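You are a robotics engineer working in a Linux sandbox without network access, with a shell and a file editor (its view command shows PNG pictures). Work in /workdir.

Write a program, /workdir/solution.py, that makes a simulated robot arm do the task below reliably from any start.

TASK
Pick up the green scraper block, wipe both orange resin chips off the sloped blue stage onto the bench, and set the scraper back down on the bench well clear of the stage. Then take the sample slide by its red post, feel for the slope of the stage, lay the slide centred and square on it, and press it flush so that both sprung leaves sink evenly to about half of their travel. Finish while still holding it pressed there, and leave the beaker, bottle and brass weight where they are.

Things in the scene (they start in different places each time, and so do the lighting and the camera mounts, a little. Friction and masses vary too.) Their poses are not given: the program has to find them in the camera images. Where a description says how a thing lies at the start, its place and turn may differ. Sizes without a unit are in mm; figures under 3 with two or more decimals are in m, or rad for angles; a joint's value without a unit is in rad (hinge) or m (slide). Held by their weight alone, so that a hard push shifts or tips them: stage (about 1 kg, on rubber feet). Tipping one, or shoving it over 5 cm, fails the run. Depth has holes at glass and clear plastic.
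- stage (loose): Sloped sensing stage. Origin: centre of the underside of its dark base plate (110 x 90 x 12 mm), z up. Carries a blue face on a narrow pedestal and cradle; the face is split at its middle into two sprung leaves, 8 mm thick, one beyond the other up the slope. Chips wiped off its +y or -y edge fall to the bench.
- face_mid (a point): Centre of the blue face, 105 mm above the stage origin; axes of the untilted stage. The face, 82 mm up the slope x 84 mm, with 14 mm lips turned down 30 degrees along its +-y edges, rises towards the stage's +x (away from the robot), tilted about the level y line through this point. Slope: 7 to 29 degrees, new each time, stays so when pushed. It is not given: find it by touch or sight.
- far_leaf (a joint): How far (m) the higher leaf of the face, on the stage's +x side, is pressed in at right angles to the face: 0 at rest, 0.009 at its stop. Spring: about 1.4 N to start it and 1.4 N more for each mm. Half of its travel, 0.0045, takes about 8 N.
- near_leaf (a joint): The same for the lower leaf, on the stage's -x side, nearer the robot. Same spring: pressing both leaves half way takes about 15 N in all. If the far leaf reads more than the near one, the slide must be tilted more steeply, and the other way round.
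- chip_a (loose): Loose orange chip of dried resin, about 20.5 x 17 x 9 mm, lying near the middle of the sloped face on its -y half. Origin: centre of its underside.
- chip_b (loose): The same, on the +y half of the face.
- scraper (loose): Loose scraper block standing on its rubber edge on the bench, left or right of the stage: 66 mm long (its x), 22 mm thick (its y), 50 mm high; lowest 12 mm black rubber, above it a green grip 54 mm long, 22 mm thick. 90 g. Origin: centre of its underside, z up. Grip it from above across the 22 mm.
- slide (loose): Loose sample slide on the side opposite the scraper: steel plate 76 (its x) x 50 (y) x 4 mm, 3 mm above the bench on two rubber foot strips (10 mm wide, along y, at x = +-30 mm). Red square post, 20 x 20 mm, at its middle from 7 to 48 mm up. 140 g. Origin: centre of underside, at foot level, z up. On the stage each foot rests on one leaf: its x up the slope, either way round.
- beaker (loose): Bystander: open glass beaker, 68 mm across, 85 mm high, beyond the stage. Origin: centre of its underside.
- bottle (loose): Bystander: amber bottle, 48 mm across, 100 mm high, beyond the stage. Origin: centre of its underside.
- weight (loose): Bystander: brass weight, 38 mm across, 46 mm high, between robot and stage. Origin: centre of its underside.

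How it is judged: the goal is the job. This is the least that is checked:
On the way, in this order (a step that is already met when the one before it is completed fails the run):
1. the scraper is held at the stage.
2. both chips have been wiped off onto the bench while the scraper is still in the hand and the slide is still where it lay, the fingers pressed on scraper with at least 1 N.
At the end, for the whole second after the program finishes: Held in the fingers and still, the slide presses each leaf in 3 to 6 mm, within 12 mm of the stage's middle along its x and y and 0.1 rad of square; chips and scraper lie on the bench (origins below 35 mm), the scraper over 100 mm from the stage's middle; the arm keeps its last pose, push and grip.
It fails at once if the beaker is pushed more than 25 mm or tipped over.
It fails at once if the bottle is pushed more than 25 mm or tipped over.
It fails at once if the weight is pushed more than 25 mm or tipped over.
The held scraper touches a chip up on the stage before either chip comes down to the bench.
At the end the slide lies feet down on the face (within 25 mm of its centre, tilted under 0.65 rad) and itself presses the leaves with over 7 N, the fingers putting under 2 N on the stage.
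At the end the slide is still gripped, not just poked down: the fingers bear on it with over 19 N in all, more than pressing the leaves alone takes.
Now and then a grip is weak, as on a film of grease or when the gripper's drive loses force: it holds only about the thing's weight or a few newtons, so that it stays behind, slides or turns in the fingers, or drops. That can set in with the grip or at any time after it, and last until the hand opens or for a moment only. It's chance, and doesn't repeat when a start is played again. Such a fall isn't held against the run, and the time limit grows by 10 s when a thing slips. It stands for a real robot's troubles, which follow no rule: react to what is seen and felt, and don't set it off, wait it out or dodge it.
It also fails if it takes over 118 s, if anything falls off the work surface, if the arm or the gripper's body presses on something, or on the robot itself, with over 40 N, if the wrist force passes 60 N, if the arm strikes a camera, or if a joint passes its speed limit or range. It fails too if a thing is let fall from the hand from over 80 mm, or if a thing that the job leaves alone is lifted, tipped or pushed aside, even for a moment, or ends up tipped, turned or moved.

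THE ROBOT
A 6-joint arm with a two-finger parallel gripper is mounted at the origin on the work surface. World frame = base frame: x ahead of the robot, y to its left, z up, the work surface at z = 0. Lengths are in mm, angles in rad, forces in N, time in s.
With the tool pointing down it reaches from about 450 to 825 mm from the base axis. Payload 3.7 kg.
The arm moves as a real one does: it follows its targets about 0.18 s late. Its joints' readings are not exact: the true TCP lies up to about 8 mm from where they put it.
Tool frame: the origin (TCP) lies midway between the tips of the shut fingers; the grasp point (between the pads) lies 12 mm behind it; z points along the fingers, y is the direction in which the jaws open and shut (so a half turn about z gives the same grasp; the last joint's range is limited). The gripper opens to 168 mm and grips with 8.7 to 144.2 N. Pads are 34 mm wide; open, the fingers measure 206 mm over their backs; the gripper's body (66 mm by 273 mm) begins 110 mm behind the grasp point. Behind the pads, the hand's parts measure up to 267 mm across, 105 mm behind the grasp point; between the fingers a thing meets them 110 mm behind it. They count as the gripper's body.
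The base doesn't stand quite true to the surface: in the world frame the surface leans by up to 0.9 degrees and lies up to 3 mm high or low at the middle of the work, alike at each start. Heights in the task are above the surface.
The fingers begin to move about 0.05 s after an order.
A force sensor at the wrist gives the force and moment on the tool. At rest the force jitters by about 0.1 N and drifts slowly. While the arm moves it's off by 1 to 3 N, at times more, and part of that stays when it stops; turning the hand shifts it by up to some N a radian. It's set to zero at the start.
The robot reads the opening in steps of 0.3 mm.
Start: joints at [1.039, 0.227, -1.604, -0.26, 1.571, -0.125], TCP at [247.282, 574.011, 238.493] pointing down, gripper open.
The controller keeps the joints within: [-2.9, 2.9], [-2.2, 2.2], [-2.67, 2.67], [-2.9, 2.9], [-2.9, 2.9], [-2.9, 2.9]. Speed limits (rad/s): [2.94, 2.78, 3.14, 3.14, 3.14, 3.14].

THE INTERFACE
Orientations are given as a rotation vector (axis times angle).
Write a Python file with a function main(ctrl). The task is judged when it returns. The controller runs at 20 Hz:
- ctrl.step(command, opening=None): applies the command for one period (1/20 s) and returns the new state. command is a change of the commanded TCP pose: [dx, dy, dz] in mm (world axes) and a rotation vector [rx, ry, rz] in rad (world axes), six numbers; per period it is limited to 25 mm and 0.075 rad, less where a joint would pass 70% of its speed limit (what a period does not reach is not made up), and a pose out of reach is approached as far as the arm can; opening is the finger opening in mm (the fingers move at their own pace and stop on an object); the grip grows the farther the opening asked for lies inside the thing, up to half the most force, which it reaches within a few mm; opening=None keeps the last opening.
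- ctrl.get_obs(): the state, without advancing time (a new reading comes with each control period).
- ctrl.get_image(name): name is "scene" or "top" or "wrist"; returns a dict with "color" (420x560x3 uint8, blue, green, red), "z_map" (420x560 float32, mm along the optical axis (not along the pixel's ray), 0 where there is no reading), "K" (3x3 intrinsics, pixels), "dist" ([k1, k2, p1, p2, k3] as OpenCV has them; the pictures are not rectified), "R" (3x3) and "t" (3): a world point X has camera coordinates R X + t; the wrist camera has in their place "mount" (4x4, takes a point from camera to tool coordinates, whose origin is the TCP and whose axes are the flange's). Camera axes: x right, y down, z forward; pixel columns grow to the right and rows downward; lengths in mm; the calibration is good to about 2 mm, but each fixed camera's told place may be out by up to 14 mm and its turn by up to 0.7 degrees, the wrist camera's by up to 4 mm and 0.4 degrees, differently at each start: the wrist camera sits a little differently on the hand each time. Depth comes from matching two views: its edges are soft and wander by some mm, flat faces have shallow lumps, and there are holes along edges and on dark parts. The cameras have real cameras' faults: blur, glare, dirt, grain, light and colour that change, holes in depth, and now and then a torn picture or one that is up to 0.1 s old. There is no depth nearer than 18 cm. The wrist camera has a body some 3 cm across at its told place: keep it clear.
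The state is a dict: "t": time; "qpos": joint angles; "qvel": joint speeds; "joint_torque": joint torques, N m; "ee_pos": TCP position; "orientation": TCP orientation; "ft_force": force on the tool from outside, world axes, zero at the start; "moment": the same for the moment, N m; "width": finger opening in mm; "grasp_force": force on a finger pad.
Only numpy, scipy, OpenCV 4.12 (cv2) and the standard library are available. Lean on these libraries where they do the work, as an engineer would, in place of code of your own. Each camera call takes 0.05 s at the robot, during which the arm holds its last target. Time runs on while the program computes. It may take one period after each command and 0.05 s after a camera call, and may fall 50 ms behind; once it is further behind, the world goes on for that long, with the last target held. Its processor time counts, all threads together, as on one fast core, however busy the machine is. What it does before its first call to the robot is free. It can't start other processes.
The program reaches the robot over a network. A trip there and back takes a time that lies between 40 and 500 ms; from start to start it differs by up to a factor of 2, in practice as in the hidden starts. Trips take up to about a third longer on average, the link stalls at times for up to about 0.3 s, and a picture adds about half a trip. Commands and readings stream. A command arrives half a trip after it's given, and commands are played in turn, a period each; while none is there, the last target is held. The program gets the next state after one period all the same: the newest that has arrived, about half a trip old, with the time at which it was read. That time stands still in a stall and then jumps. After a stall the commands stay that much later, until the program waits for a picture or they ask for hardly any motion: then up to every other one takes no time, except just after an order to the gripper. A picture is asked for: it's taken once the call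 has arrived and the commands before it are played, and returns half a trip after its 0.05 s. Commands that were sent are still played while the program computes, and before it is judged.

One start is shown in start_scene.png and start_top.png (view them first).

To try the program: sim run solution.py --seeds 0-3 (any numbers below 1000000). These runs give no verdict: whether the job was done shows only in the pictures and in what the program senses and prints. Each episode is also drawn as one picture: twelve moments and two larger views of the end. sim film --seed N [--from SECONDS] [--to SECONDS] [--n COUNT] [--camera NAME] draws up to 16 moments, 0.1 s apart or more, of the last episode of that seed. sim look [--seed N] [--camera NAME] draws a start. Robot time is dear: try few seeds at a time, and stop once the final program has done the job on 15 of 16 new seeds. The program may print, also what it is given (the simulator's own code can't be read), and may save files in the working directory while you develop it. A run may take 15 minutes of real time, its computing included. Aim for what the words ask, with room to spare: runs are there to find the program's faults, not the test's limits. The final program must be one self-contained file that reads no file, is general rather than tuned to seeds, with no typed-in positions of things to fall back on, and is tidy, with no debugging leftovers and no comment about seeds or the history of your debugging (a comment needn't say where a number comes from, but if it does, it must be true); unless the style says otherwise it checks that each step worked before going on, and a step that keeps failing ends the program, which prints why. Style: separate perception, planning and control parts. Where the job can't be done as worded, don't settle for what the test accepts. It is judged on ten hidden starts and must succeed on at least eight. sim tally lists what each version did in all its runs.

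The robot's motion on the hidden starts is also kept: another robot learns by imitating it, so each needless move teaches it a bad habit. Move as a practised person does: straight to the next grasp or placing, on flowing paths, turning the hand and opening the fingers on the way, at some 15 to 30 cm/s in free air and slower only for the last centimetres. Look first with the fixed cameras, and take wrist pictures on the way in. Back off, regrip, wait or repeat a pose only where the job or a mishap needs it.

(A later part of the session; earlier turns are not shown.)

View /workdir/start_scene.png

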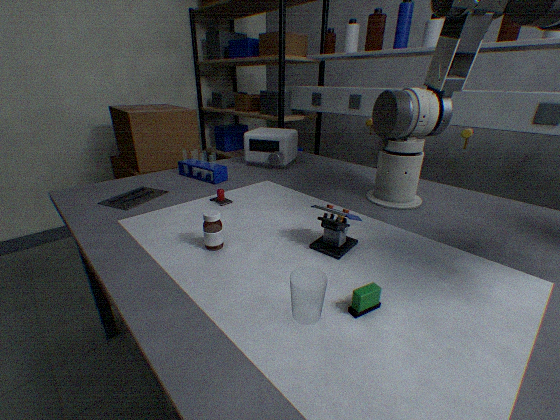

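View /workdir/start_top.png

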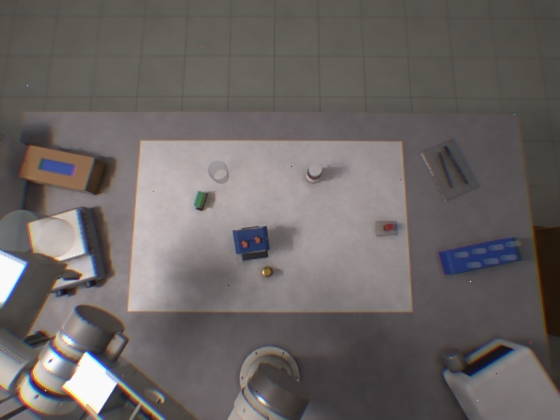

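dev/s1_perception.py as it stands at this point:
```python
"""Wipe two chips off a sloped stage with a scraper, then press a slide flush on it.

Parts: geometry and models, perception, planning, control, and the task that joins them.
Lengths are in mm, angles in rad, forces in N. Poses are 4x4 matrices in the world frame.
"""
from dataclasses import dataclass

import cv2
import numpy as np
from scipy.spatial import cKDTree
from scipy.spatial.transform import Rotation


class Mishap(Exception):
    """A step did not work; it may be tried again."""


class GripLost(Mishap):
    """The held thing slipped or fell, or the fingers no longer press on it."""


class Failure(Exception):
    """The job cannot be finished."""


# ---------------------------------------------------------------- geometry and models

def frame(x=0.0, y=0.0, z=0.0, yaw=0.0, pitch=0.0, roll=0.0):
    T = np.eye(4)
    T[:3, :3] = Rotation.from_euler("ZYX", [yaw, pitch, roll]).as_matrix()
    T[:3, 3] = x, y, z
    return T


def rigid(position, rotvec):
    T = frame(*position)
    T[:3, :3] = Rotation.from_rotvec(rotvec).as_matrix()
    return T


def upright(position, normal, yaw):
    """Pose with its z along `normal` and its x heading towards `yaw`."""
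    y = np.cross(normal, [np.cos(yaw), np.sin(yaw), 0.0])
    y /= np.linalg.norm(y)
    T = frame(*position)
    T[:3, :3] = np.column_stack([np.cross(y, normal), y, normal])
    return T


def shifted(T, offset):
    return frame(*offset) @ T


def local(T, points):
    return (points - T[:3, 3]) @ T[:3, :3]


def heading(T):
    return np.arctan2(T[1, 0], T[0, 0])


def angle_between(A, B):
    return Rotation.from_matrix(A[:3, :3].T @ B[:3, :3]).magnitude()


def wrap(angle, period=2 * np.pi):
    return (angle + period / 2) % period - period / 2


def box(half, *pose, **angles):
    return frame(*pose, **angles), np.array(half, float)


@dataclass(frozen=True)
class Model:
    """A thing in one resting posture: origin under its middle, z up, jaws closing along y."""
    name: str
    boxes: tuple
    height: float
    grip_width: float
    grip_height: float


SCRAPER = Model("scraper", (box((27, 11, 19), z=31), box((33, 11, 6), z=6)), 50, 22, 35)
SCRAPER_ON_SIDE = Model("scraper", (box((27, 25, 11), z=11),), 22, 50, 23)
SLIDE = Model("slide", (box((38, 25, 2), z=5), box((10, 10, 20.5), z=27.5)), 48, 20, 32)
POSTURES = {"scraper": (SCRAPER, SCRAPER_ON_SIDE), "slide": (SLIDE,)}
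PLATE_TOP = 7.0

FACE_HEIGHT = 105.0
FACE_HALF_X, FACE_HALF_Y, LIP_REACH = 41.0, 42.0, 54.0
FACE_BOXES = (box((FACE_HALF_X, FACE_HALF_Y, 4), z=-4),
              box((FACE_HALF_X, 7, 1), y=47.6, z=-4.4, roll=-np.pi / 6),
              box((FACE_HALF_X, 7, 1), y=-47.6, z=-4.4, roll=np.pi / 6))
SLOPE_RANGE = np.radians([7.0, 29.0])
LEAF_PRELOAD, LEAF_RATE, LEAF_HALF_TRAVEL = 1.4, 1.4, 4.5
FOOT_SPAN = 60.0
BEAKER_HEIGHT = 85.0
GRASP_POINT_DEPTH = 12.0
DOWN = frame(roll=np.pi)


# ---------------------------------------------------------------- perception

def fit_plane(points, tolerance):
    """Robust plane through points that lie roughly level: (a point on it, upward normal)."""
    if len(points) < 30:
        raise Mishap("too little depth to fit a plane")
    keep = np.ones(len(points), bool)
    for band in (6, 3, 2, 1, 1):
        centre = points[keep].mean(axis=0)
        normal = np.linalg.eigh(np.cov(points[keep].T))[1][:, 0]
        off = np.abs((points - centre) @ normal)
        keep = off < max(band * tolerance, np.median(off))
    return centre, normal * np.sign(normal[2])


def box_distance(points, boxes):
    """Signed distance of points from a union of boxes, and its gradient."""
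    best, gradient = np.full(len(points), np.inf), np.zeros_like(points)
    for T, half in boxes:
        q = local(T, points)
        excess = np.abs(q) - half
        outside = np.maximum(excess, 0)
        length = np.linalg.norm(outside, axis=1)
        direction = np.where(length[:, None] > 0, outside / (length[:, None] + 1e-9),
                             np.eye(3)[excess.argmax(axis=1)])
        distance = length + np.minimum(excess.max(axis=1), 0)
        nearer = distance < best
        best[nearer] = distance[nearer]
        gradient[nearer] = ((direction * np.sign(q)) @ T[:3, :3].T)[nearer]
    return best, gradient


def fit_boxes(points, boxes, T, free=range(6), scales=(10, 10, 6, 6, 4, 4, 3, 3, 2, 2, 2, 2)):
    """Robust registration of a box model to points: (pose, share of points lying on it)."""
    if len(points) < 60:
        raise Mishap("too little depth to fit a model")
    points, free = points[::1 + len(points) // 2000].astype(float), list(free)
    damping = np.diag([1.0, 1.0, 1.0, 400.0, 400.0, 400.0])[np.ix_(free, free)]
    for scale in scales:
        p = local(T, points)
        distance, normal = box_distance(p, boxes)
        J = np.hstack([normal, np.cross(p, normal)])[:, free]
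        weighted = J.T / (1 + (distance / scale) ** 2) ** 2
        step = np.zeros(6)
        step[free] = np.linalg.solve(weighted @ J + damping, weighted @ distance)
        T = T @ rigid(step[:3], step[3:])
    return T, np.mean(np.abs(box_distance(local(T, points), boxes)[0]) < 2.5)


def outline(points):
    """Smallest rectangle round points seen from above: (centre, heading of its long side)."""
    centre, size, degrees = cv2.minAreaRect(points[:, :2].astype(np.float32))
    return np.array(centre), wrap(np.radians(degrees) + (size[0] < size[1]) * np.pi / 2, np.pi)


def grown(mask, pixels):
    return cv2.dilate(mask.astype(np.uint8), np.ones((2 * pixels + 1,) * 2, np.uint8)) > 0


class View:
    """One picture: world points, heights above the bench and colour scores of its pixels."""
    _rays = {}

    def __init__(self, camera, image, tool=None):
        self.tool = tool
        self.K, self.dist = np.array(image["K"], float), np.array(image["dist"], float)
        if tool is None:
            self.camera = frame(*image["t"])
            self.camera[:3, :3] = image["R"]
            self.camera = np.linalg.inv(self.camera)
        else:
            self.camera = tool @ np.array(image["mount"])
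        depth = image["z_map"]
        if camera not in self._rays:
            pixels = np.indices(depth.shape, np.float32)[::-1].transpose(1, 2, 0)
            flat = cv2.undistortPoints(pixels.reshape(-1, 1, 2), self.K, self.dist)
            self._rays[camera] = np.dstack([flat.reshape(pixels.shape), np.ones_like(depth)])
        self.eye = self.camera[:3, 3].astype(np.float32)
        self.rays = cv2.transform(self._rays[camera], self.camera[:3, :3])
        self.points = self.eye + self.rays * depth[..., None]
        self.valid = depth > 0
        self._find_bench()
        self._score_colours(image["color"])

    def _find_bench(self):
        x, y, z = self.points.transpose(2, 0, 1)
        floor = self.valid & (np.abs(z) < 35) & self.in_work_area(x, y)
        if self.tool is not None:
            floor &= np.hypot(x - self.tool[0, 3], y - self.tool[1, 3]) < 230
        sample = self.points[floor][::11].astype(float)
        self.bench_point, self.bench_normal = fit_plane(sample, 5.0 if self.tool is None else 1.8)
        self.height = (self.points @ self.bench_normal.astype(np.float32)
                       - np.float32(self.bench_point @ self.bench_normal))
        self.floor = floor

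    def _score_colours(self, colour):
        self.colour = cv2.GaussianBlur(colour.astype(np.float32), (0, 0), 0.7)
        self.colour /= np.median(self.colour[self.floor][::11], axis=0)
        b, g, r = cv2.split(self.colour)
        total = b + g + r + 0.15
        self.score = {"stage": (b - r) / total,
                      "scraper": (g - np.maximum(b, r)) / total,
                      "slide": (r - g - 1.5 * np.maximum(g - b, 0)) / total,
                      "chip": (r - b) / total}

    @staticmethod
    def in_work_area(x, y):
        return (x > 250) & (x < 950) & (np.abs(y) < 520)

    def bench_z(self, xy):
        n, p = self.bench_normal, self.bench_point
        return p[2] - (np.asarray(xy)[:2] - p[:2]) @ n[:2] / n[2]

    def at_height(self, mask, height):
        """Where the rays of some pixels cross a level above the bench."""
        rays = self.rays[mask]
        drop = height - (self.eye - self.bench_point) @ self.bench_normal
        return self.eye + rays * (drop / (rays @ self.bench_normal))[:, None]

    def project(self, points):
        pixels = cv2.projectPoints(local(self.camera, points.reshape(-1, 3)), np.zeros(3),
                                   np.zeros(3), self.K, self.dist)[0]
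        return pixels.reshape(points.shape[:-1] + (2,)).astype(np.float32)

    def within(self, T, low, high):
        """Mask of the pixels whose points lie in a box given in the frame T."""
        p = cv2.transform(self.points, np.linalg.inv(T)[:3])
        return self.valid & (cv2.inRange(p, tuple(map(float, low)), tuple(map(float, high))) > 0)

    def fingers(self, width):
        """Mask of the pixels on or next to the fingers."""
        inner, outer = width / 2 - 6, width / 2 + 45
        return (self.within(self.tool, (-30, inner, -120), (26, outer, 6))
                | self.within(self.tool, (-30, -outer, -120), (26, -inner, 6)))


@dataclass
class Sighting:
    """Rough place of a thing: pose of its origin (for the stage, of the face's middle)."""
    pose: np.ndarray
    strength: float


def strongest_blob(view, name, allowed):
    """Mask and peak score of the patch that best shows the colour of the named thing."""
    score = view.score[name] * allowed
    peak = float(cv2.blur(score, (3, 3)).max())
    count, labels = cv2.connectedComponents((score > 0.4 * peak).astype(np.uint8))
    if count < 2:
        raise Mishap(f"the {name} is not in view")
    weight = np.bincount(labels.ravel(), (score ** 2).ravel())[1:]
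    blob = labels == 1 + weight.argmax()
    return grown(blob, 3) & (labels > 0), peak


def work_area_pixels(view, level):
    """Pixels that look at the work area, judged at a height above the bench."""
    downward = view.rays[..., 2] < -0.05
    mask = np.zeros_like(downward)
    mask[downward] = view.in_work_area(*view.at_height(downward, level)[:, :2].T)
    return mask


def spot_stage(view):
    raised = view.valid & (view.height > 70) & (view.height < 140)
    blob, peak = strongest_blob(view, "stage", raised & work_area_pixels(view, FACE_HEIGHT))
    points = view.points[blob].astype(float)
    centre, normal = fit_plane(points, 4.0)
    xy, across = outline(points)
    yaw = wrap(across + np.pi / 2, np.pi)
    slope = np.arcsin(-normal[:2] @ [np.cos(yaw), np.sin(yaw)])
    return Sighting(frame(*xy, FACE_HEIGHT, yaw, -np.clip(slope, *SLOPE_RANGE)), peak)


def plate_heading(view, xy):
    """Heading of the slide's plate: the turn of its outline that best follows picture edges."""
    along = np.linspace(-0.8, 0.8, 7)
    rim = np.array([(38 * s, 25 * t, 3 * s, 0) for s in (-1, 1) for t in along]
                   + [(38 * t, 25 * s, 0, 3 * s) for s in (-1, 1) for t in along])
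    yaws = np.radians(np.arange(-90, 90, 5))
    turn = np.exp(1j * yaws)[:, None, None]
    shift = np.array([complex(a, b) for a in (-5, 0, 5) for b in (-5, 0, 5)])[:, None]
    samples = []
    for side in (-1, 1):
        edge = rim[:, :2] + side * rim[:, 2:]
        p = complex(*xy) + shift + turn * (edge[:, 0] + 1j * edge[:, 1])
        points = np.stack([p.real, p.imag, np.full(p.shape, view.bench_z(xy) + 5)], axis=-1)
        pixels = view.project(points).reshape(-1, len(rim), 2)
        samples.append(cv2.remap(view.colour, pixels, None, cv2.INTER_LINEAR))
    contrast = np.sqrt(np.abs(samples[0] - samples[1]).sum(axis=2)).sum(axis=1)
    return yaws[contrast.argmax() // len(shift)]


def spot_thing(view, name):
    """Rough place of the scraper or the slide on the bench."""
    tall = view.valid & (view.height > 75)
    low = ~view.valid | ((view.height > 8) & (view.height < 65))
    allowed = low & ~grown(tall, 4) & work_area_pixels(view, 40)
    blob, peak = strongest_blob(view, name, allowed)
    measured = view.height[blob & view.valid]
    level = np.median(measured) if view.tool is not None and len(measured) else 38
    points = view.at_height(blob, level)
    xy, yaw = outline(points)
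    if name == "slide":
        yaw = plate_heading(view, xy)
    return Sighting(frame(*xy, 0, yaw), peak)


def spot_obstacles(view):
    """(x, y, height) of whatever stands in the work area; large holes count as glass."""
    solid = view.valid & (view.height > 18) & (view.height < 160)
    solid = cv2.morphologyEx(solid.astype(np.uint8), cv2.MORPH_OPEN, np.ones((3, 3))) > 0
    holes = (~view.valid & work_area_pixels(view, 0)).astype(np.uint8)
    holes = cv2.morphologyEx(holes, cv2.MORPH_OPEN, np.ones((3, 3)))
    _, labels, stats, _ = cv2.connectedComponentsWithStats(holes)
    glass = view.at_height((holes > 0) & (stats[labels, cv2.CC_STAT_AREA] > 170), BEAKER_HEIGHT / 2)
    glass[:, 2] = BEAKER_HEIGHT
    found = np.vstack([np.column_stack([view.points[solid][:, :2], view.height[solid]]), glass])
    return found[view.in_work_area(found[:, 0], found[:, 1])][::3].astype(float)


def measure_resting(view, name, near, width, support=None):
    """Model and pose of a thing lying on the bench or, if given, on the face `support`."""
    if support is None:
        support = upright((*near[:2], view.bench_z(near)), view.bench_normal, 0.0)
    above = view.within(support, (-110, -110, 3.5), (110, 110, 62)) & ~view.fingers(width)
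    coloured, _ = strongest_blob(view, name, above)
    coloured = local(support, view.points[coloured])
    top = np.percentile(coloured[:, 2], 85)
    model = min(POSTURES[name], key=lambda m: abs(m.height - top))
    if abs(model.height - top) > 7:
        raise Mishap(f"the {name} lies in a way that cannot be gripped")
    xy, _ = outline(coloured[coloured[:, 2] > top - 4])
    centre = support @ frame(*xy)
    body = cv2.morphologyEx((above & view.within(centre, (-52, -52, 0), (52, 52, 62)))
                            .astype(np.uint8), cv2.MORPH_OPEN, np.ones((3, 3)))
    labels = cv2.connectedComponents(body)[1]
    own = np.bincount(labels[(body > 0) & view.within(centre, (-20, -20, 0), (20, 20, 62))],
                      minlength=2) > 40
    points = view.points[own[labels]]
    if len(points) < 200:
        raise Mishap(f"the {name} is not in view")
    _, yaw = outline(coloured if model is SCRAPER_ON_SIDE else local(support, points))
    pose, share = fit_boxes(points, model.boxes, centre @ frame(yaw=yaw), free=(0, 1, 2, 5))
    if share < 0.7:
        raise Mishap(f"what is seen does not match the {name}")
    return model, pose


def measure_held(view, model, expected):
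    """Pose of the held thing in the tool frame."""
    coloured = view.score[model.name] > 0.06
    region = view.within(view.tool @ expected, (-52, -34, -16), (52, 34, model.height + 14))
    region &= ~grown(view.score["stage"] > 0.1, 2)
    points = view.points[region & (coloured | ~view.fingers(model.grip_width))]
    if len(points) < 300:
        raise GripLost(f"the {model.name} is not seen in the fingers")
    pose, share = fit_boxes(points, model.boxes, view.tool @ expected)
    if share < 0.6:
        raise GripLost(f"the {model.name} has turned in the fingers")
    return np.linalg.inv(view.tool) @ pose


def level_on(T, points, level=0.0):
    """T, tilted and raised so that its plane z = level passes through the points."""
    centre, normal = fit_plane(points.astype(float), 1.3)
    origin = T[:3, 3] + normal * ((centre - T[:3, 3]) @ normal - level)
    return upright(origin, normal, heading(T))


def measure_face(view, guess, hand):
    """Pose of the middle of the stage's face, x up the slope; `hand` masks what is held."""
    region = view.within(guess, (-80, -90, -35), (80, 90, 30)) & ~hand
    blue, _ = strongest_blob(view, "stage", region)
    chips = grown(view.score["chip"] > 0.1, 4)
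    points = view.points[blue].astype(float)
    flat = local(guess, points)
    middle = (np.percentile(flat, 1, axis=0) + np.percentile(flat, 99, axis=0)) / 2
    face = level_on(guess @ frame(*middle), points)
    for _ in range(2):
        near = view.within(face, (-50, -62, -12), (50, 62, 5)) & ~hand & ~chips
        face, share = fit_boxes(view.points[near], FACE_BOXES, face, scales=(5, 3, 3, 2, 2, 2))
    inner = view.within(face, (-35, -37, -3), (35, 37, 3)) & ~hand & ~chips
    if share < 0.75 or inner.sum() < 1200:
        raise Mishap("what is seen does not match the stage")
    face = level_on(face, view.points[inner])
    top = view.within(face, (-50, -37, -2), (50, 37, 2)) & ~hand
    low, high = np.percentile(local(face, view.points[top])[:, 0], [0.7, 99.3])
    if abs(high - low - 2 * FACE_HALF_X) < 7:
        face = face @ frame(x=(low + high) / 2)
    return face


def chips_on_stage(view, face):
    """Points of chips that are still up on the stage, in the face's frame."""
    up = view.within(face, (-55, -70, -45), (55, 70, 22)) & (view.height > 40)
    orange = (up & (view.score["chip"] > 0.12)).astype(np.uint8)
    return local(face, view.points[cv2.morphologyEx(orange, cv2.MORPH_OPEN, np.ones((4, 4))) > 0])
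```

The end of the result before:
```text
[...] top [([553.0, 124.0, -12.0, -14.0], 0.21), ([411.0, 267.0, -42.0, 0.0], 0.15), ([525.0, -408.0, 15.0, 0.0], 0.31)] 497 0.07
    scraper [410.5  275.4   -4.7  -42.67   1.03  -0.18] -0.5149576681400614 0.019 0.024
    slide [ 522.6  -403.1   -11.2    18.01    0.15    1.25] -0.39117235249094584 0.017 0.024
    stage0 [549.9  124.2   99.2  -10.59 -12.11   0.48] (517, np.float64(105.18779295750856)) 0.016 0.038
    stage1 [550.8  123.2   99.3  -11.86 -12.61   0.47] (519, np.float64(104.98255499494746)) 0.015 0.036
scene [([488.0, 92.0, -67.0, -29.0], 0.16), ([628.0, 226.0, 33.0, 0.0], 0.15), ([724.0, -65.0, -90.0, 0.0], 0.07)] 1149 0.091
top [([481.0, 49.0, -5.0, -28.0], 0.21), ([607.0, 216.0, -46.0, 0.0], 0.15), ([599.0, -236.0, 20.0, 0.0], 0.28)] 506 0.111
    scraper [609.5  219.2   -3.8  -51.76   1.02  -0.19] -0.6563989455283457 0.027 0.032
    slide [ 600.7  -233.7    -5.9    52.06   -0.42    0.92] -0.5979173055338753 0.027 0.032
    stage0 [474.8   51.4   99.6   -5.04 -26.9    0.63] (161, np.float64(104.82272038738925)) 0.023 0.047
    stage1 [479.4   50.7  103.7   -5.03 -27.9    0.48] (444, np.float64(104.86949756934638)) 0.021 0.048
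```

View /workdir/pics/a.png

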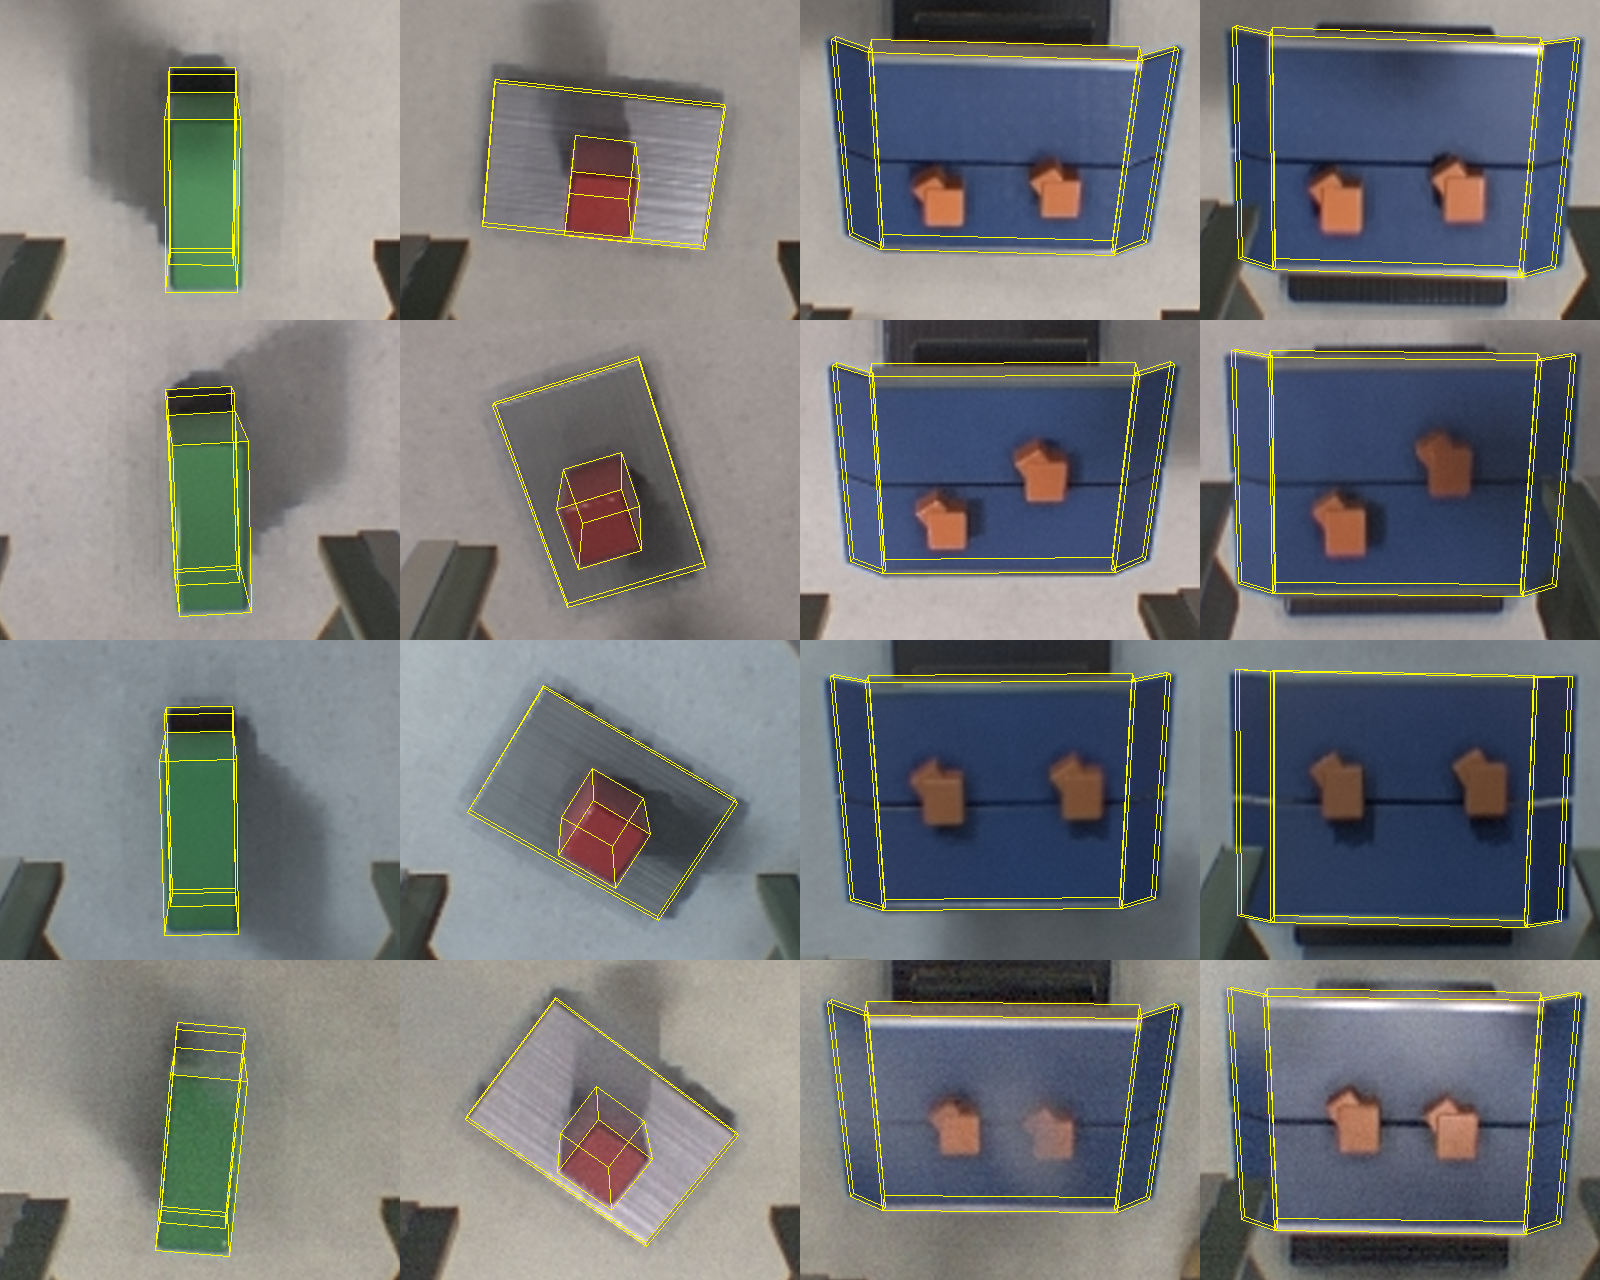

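```bash
cd /workdir; python3 - <<'E'
s=open('dev/s1_perception.py').read()
i=s.index('def chips_on_stage')
s=s[:i]+'''def chips_on_stage(view, face, hand):
    """Points of chips still up on the stage, by their colour or relief, in the face's frame."""
    up = view.within(face, (-55, -70, -45), (55, 70, 22)) & (view.height > 40)
    relief = view.within(face, (-40, -50, 4), (40, 50, 22))
    found = ((up & (view.score["chip"] > 0.15)) | relief) & ~hand
    found = cv2.morphologyEx(found.astype(np.uint8), cv2.MORPH_OPEN, np.ones((5, 5))) > 0
    return local(face, view.points[found])


'''
open('dev/s1_perception.py','w').write(s)
E
cat > dev/s2_rest.py <<'E'
# ---------------------------------------------------------------- planning

PERIOD = 0.05
FREE_SPEED, NEAR_SPEED, WIPE_SPEED, LANDING_SPEED, PRESS_SPEED = 270.0, 150.0, 100.0, 55.0, 11.0
TURN_SPEED = 1.1
BLEND_STEPS = 9
JAW_PLAY = 36.0
WIPE_GAP = 3.0

SHOULDER_HEIGHT, SIDE_OFFSET, WRIST_LINK, HAND_LINK = 309.6, 78.0, 230.2, 313.4
ELBOW_SPAN = (185.0, 640.0)


def reachable(tool):
    """Whether the elbow and the last joint stay well inside their ranges at a tool pose."""
    wrist = tool[:3, 3] - HAND_LINK * tool[:3, 2]
    radius = np.hypot(wrist[0], wrist[1])
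    if radius < 2 * SIDE_OFFSET:
        return False
    base = np.arctan2(wrist[1], wrist[0]) - np.arcsin(SIDE_OFFSET / radius)
    link = np.arctan2(-tool[2, 2], tool[:2, 2] @ [np.cos(base), np.sin(base)])
    span = np.hypot(np.sqrt(radius ** 2 - SIDE_OFFSET ** 2) - WRIST_LINK * np.sin(link),
                    wrist[2] - WRIST_LINK * np.cos(link) - SHOULDER_HEIGHT)
    return ELBOW_SPAN[0] < span < ELBOW_SPAN[1] and abs(base - heading(tool)) < 2.7


def hand_clearance(tool, opening, obstacles):
    """Least distance from the fingers and the gripper's body to the obstacles."""
    parts = (box((19, opening / 2 + 20, 60), z=-60), box((34, 137, 40), z=-156))
    columns = np.vstack([obstacles * (1, 1, share) for share in (1.0, 0.7, 0.4)])
    return box_distance(local(tool, columns), parts)[0].min(initial=np.inf)


def beside_face(face, side, height):
    """Pose next to the face from which the wrist camera sees it past a held thing."""
    return face @ frame(x=-15, y=side * 102, z=height)


def plan_grasp(model, pose, face, obstacles, hand_yaw):
    """(tool pose, thing in the tool frame) for a grip that also suits the work on the face.

    Over a near, steep face the elbow runs out of range, so the hand leans back on the thing
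    when it grips and then needs less tilt there.
    """
    best = None
    for turn in (0.0, np.pi):
        thing = pose @ frame(yaw=turn)
        for lean in (0.0, 0.1, 0.2, 0.3, 0.4, 0.48):
            grip = frame(z=model.grip_height, pitch=lean) @ DOWN @ frame(z=GRASP_POINT_DEPTH)
            tool, held = thing @ grip, np.linalg.inv(grip)
            uses = [face @ frame(z=-6), beside_face(face, 1, 0), beside_face(face, -1, 0)]
            poses = [use @ grip for use in uses] + [tool, shifted(tool, (0, 0, 90))]
            room = hand_clearance(tool, model.grip_width + JAW_PLAY, obstacles)
            cost = (abs(heading(tool) - heading(face)) + 0.8 * abs(heading(tool) - hand_yaw) + lean
                    + 10 * sum(not reachable(p) for p in poses) + max(0.0, 8 - room))
            if best is None or cost < best[0]:
                best = cost, tool, held
    return best[1:]


def plan_crossing(start, goal, obstacles, reach, hang):
    """Waypoints from start to goal that arch over the obstacles as little as is safe.

    The hand and its load are taken as a disc of radius `reach`, `hang` below the TCP.
    """
    a, b = pose_vector(start), pose_vector(goal)
    along = np.linspace(0, 1, 31)
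    line = a + along[:, None] * (b - a)
    near = np.linalg.norm(line[:, None, :2] - obstacles[:, :2], axis=2) < reach
    needed = np.where(near, obstacles[:, 2] + hang + 25, 0).max(axis=1, initial=0)
    line[1:-1, 2] = np.maximum(line[1:-1, 2], needed[1:-1])
    waypoints, i = [], 0
    while i < len(along) - 1:
        climb = (line[i + 1:, 2] - line[i, 2]) / (along[i + 1:] - along[i])
        i += 1 + np.flatnonzero(climb > climb.max() - 1e-6)[-1]
        waypoints.append((vector_pose(line[i]), FREE_SPEED))
    return waypoints


def plan_parking(start, then, face, obstacles):
    """Free place on the bench, well clear of the stage, that makes the least detour."""
    grid = np.mgrid[350:760:10, -430:431:10].reshape(2, -1).T.astype(float)
    room = cKDTree(obstacles[:, :2]).query(grid)[0]
    radius = np.linalg.norm(grid, axis=1)
    from_stage = np.linalg.norm(grid - face[:2, 3], axis=1)
    cost = (np.linalg.norm(grid - start[:2], axis=1) + 0.6 * np.linalg.norm(grid - then[:2], axis=1)
            + 20 * np.maximum(0, 85 - room) + 20 * np.maximum(0, 175 - from_stage))
    cost[(radius < 460) | (radius > 760)] = np.inf
    return grid[cost.argmin()]


def plan_stroke(face, side, chips, model):
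    """Poses of the scraper for one stroke across the face, starting on the given side."""
    half = model.grip_width / 2
    x = np.clip((chips[:, 0].min() + chips[:, 0].max()) / 2 - 3, -15, 15) if len(chips) else 0.0
    return [(face @ frame(x, side * (LIP_REACH + half + 2), WIPE_GAP), NEAR_SPEED),
            (face @ frame(x, -side * (LIP_REACH + 20 - half), WIPE_GAP), WIPE_SPEED),
            (beside_face(face, -side, 25), NEAR_SPEED)]


def pose_vector(T):
    return np.r_[T[:3, 3], Rotation.from_matrix((T @ DOWN)[:3, :3]).as_euler("ZYX")]


def vector_pose(v):
    return frame(*v) @ DOWN


def trajectory(start, waypoints):
    """One tool pose per period through (pose, speed) waypoints, corners and ends blended."""
    knots = np.array([pose_vector(start)] + [pose_vector(T) for T, _ in waypoints])
    legs = np.diff(knots, axis=0)
    durations = np.maximum(np.linalg.norm(legs[:, :3], axis=1) / [v for _, v in waypoints],
                           np.linalg.norm(legs[:, 3:], axis=1) / TURN_SPEED)
    times = np.r_[0, np.cumsum(durations + 1e-6)]
    ticks = PERIOD * np.arange(2 - BLEND_STEPS, np.ceil(times[-1] / PERIOD) + BLEND_STEPS)
    window = np.hanning(BLEND_STEPS + 2)[1:-1]
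    path = [np.convolve(np.interp(ticks, times, column), window / window.sum(), "valid")
            for column in knots.T]
    return [vector_pose(v) for v in np.transpose(path)]


# ---------------------------------------------------------------- control

FIRM_GRIP = 25.0
FORCE_LIMIT = 38.0


class Arm:
    """Streams tool poses to the robot and watches the grip and the wrist force."""

    def __init__(self, ctrl):
        self.ctrl = ctrl
        self.state = ctrl.get_obs()
        self.target = self.pose()
        self.velocity = np.zeros(6)
        self.opening = self.state["width"]
        self.grip_width = None
        self.picture_times = []
        self.history = []

    def pose(self, state=None):
        state = state or self.state
        return rigid(state["ee_pos"], state["orientation"])

    def _send(self, T):
        turn = Rotation.from_matrix(T[:3, :3] @ self.target[:3, :3].T).as_rotvec()
        self.velocity = pose_vector(T) - pose_vector(self.target)
        self.state = self.ctrl.step(np.r_[T[:3, 3] - self.target[:3, 3], turn], self.opening)
        self.target = T
        if not self.history or self.state["t"] > self.history[-1]["t"]:
            self.history.append(self.state)

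    def _brake(self):
        speed = self.velocity
        for share in (0.75, 0.5, 0.25, 0.0):
            self._send(vector_pose(pose_vector(self.target) + share * speed))

    def _grips(self, state):
        return (self.grip_width - 4 < state["width"] < self.grip_width + 8
                and state["grasp_force"] > FIRM_GRIP)

    def step(self, T):
        self._send(T)
        if self.grip_width is not None and not any(map(self._grips, self.history[-2:])):
            self._brake()
            raise GripLost("the fingers no longer press on the thing")
        if np.linalg.norm(self.state["ft_force"]) > FORCE_LIMIT:
            self._back_off()
            raise Mishap("the hand ran into something")

    def _back_off(self):
        for T in trajectory(self.target, [(self.pose() @ frame(z=-20), FREE_SPEED)]):
            self._send(T)

    def move(self, waypoints, opening=None):
        if opening is not None:
            self.opening = opening
        for T in trajectory(self.target, waypoints):
            self.step(T)

    def hold(self, seconds):
        for _ in range(round(seconds / PERIOD)):
            self.step(self.target)

    def settle(self, readings=5):
        """Waits until the readings show the end of the last move, and returns some of them."""
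        until = self.state["t"] + np.median(self.picture_times) + 0.2
        while sum(state["t"] > until for state in self.history[-readings:]) < readings:
            self.step(self.target)
        return self.history[-readings:]

    def look(self, camera="wrist"):
        if camera == "wrist" and self.velocity.any():
            self.hold(0.2)
        before = self.state["t"]
        image = self.ctrl.get_image(camera)
        self.state = self.ctrl.get_obs()
        self.picture_times.append(self.state["t"] - before)
        return View(camera, image, self.pose() if camera == "wrist" else None)

    def grip(self, width):
        self.hold(0.1)
        self.opening = width - 9
        until = self.state["t"] + np.median(self.picture_times) + 0.9
        while self.state["grasp_force"] < 2 * FIRM_GRIP and self.state["t"] < until:
            self.step(self.target)
        self.grip_width = width
        if not self._grips(self.state):
            raise GripLost("the fingers did not get a firm grip")

    def release(self, opening):
        self.grip_width, self.opening = None, opening
        self.hold(0.2)


# ---------------------------------------------------------------- task

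ATTEMPTS = 4


class Job:
    """The steps of the task, each checked, and what is known of the scene."""

    def __init__(self, ctrl):
        self.arm = Arm(ctrl)
        self.face = None
        self.places = {}
        self.fixtures = None
        self.model = self.held = None
        self.bench = None
        self.wiped = False

    def report(self, text):
        print(f"[{self.arm.state['t']:5.1f} s] {text}")

    def survey(self):
        top, scene = self.arm.look("top"), None
        self.face = spot_stage(top).pose
        for name, convincing in (("scraper", 0.07), ("slide", 0.16)):
            seen = spot_thing(top, name)
            if seen.strength < convincing:
                scene = scene or self.arm.look("scene")
                seen = max(seen, spot_thing(scene, name), key=lambda s: s.strength)
            self.places[name] = seen.pose
        self.fixtures = spot_obstacles(top)
        for place in self.places.values():
            apart = np.linalg.norm(self.fixtures[:, :2] - place[:2, 3], axis=1) > 48
            self.fixtures = self.fixtures[apart]

    def obstacles(self, without=None):
        ring = np.array([(35 * np.cos(a), 35 * np.sin(a), 50) for a in np.arange(8) * np.pi / 4])
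        return np.vstack([self.fixtures] + [ring + place[:3, 3] for name, place
                                            in self.places.items() if name != without])

    def cross_to(self, goal, then=(), rise=0.0, opening=None, without=None):
        start = shifted(self.arm.target, (0, 0, rise))
        hang = 40 if self.model else 0
        path = plan_crossing(start, goal, self.obstacles(without), 60, hang)
        self.arm.move([(start, NEAR_SPEED)] * (rise > 0) + path + list(then), opening)

    def carrying(self, waypoints):
        return [(T @ np.linalg.inv(self.held), speed) for T, speed in waypoints]

    def observe(self, measure):
        """Measures in a wrist picture; a spoilt picture is taken once more."""
        try:
            return measure(self.arm.look())
        except Mishap:
            return measure(self.arm.look())

    def pick(self, name):
        arm, place = self.arm, self.places[name]
        model = POSTURES[name][0]
        tool, _ = plan_grasp(model, place, self.face, self.obstacles(name), heading(self.face))
        rise = 45.0 if arm.target[2, 3] < 70 else 0.0
        self.cross_to(tool @ frame(z=-80), rise=rise, opening=model.grip_width + JAW_PLAY)
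        model, pose = self.observe(lambda v: measure_resting(v, name, place[:3, 3], arm.opening))
        self.places[name] = pose
        tool, held = plan_grasp(model, pose, self.face, self.obstacles(name), heading(arm.target))
        arm.move([(tool @ frame(z=-35), NEAR_SPEED), (tool @ frame(z=-12), NEAR_SPEED),
                  (tool, LANDING_SPEED)], model.grip_width + JAW_PLAY)
        arm.grip(model.grip_width)
        self.model, self.held = model, np.linalg.inv(arm.pose()) @ pose
        if abs(wrap(heading(tool) - heading(pose))) > np.pi / 2:
            self.held = self.held @ frame(yaw=np.pi)
        del self.places[name]
        self.report(f"gripped the {name}")

    def inspect(self, view):
        """Updates the poses of the held thing and the face; returns the chips on the stage."""
        held = measure_held(view, self.model, self.held)
        load = view.within(view.tool @ held, (-43, -30, -5), (43, 30, 55))
        hand = grown(load | view.fingers(self.model.grip_width), 3)
        face = measure_face(view, self.face, hand)
        print('DBG held', dbg(np.linalg.inv(self.held) @ held), 'face', dbg(face))
        self.held, self.face, self.bench = held, face, view
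        return chips_on_stage(view, face, hand)

    def bring_to_stage(self):
        side = np.sign(local(self.face, self.arm.target[:3, 3])[1])
        goal = beside_face(self.face, side, 28) @ np.linalg.inv(self.held)
        self.cross_to(goal, rise=25.0)
        return side, self.observe(self.inspect)

    def wipe(self):
        side, chips = self.bring_to_stage()
        for _ in range(ATTEMPTS):
            self.arm.move(self.carrying(plan_stroke(self.face, side, chips, self.model)))
            side, chips = -side, self.observe(self.inspect)
            print('DBG chips', len(chips))
            if not len(chips):
                self.wiped = True
                self.report("wiped the stage clean")
                return
        raise Failure("a chip stays on the stage")

    def park(self):
        arm, view = self.arm, self.bench
        xy = plan_parking(arm.target[:3, 3], self.places["slide"][:3, 3], self.face, self.obstacles())
        place = upright((*xy, view.bench_z(xy)), view.bench_normal, heading(arm.target))
        above, low, down = self.carrying([(place @ frame(z=40), FREE_SPEED),
                                          (place @ frame(z=13), NEAR_SPEED),
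                                          (place @ frame(z=1), LANDING_SPEED)])
        self.cross_to(above[0], [low, down])
        arm.hold(0.2)
        arm.release(self.model.grip_width + JAW_PLAY)
        self.places[self.model.name], self.model = place, None
        self.report("set the scraper down")

    def press(self):
        arm = self.arm
        self.bring_to_stage()
        at = lambda z, v: (self.face @ frame(z=z), v)
        arm.move(self.carrying([at(20, NEAR_SPEED), at(5, LANDING_SPEED), at(-4.5, PRESS_SPEED)]))
        arm.settle(12)
        arm.look()
        self.report('pressed')
        for dp in (0.03, -0.03, 0):
            arm.move(self.carrying([(self.face @ frame(z=-4.5, pitch=dp), PRESS_SPEED)]))
            arm.settle(12)
            arm.look()
            self.report(f'tilt {dp}')

    def run(self):
        self.survey()
        self.pick("scraper")
        self.wipe()
        self.park()
        self.pick("slide")
        self.press()


def main(ctrl):
    try:
        Job(ctrl).run()
    except (Failure, Mishap) as reason:
        print(f"Stopped: {reason}.")
E
cat > dev/rec.py <<'E'

import pickle as _pk, time as _tm, builtins as _bi
def dbg(T): return np.r_[T[:3,3],np.degrees(Rotation.from_matrix(T[:3,:3]).as_euler('ZYX'))].round(2).tolist()
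_main=main
class _Rec:
    def __init__(s,c): s.c=c;s.log=[];s.ims=[];s.ev=[]
    def get_obs(s): return s.c.get_obs()
    def step(s,cmd,opening=None):
        o=s.c.step(cmd,opening); s.log.append(dict(o,cmd=np.array(cmd),op=opening)); return o
    def get_image(s,n):
        im=s.c.get_image(n); j=_JOB[0]
        s.ims.append(dict(cam=n,im=im,obs=s.c.get_obs(),i=len(s.log),face=j.face,held=j.held,model=j.model and j.model.name,places=dict(j.places),target=j.arm.target)); return im
_JOB=[]
_init=Job.__init__
def _i(self,c): _JOB.append(self); _init(self,c)
Job.__init__=_i
def main(ctrl):
    r=_Rec(ctrl); name='r_%d'%int(_tm.time()*1000%1e9)
    try: _main(r)
    finally:
        print('REC',name)
        _pk.dump(dict(log=r.log,ims=r.ims,face=_JOB[0].face,held=_JOB[0].held),open('/workdir/data/%s.pkl'%name,'wb'))
E
cat dev/s1_perception.py dev/s2_rest.py > solution.py; cat solution.py dev/rec.py > dev/run.py; sim run dev/run.py --seeds 6-7
```

```text
seed 6: ran (35.43 s, 0.5 s of it while the program computed)
  peaks (forces smoothed over 0.04 s; joint_speed as a share of its limit): {'wrist_N': 21.1, 'joint_speed': 0.5}
  printed:
    [  6.2 s] gripped the scraper
    DBG held [-0.21, 1.09, -2.05, -0.09, -0.1, 1.06] face [476.64, 49.0, 99.39, -5.49, -27.11, 0.45]
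    DBG held [-0.05, -0.68, 0.16, 0.75, 0.28, -0.41] face [476.96, 50.54, 102.38, -6.37, -27.32, 1.41]
    DBG chips 0
    [ 12.0 s] wiped the stage clean
    [ 13.8 s] set the scraper down
    [ 18.4 s] gripped the slide
    DBG held [-1.07, -1.19, 0.73, -0.4, 0.88, 0.28] face [478.02, 51.51, 103.22, -7.01, -27.53, 1.66]
    [ 25.7 s] pressed
    [ 28.4 s] tilt 0.03
    [ 31.2 s] tilt -0.03
    [ 33.9 s] tilt 0
    REC r_214113527
seed 7: stopped at 3.60 s: the program stopped with an error, or used up its computing time (3.6 s, 0.11 s of it while the program computed)
  peaks (forces smoothed over 0.04 s; joint_speed as a share of its limit): {'wrist_N': 1.72, 'joint_speed': 0.24}
  printed:
    Traceback (most recent call last):
      File "/workdir/dev/run.py", line 781, in main
        try: _main(r)
             ~~~~~^^^
      File "/workdir/dev/run.py", line 760, in main
        Job(ctrl).run()
        ~~~~~~~~~~~~~^^
      File "/workdir/dev/run.py", line 751, in run
        self.pick("scraper")
        ~~~~~~~~~^^^^^^^^^^^
      File "/workdir/dev/run.py", line 682, in pick
        model, pose = self.observe(lambda v: measure_resting(v, name, place[:3, 3], arm.opening))
                      ~~~~~~~~~~~~^^^^^^^^^^^^^^^^^^^^^^^^^^^^^^^^^^^^^^^^^^^^^^^^^^^^^^^^^^^^^^^
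      File "/workdir/dev/run.py", line 672, in observe
        return measure(self.arm.look())
      File "/workdir/dev/run.py", line 682, in <lambda>
        model, pose = self.observe(lambda v: measure_resting(v, name, place[:3, 3], arm.opening))
                                             ~~~~~~~~~~~~~~~^^^^^^^^^^^^^^^^^^^^^^^^^^^^^^^^^^^^
      File "/workdir/dev/run.py", line 342, in measure_resting
        points = view.points[own[labels]]
                             ~~~^^^^^^^^
    IndexError: index 2 is out of bounds for axis 0 with size 2
    REC r_214113525
seed 6 drawn, picture: /workdir/pics/film_12_6.png
seed 7 drawn, picture: /workdir/pics/film_12_7.png
2 run
```

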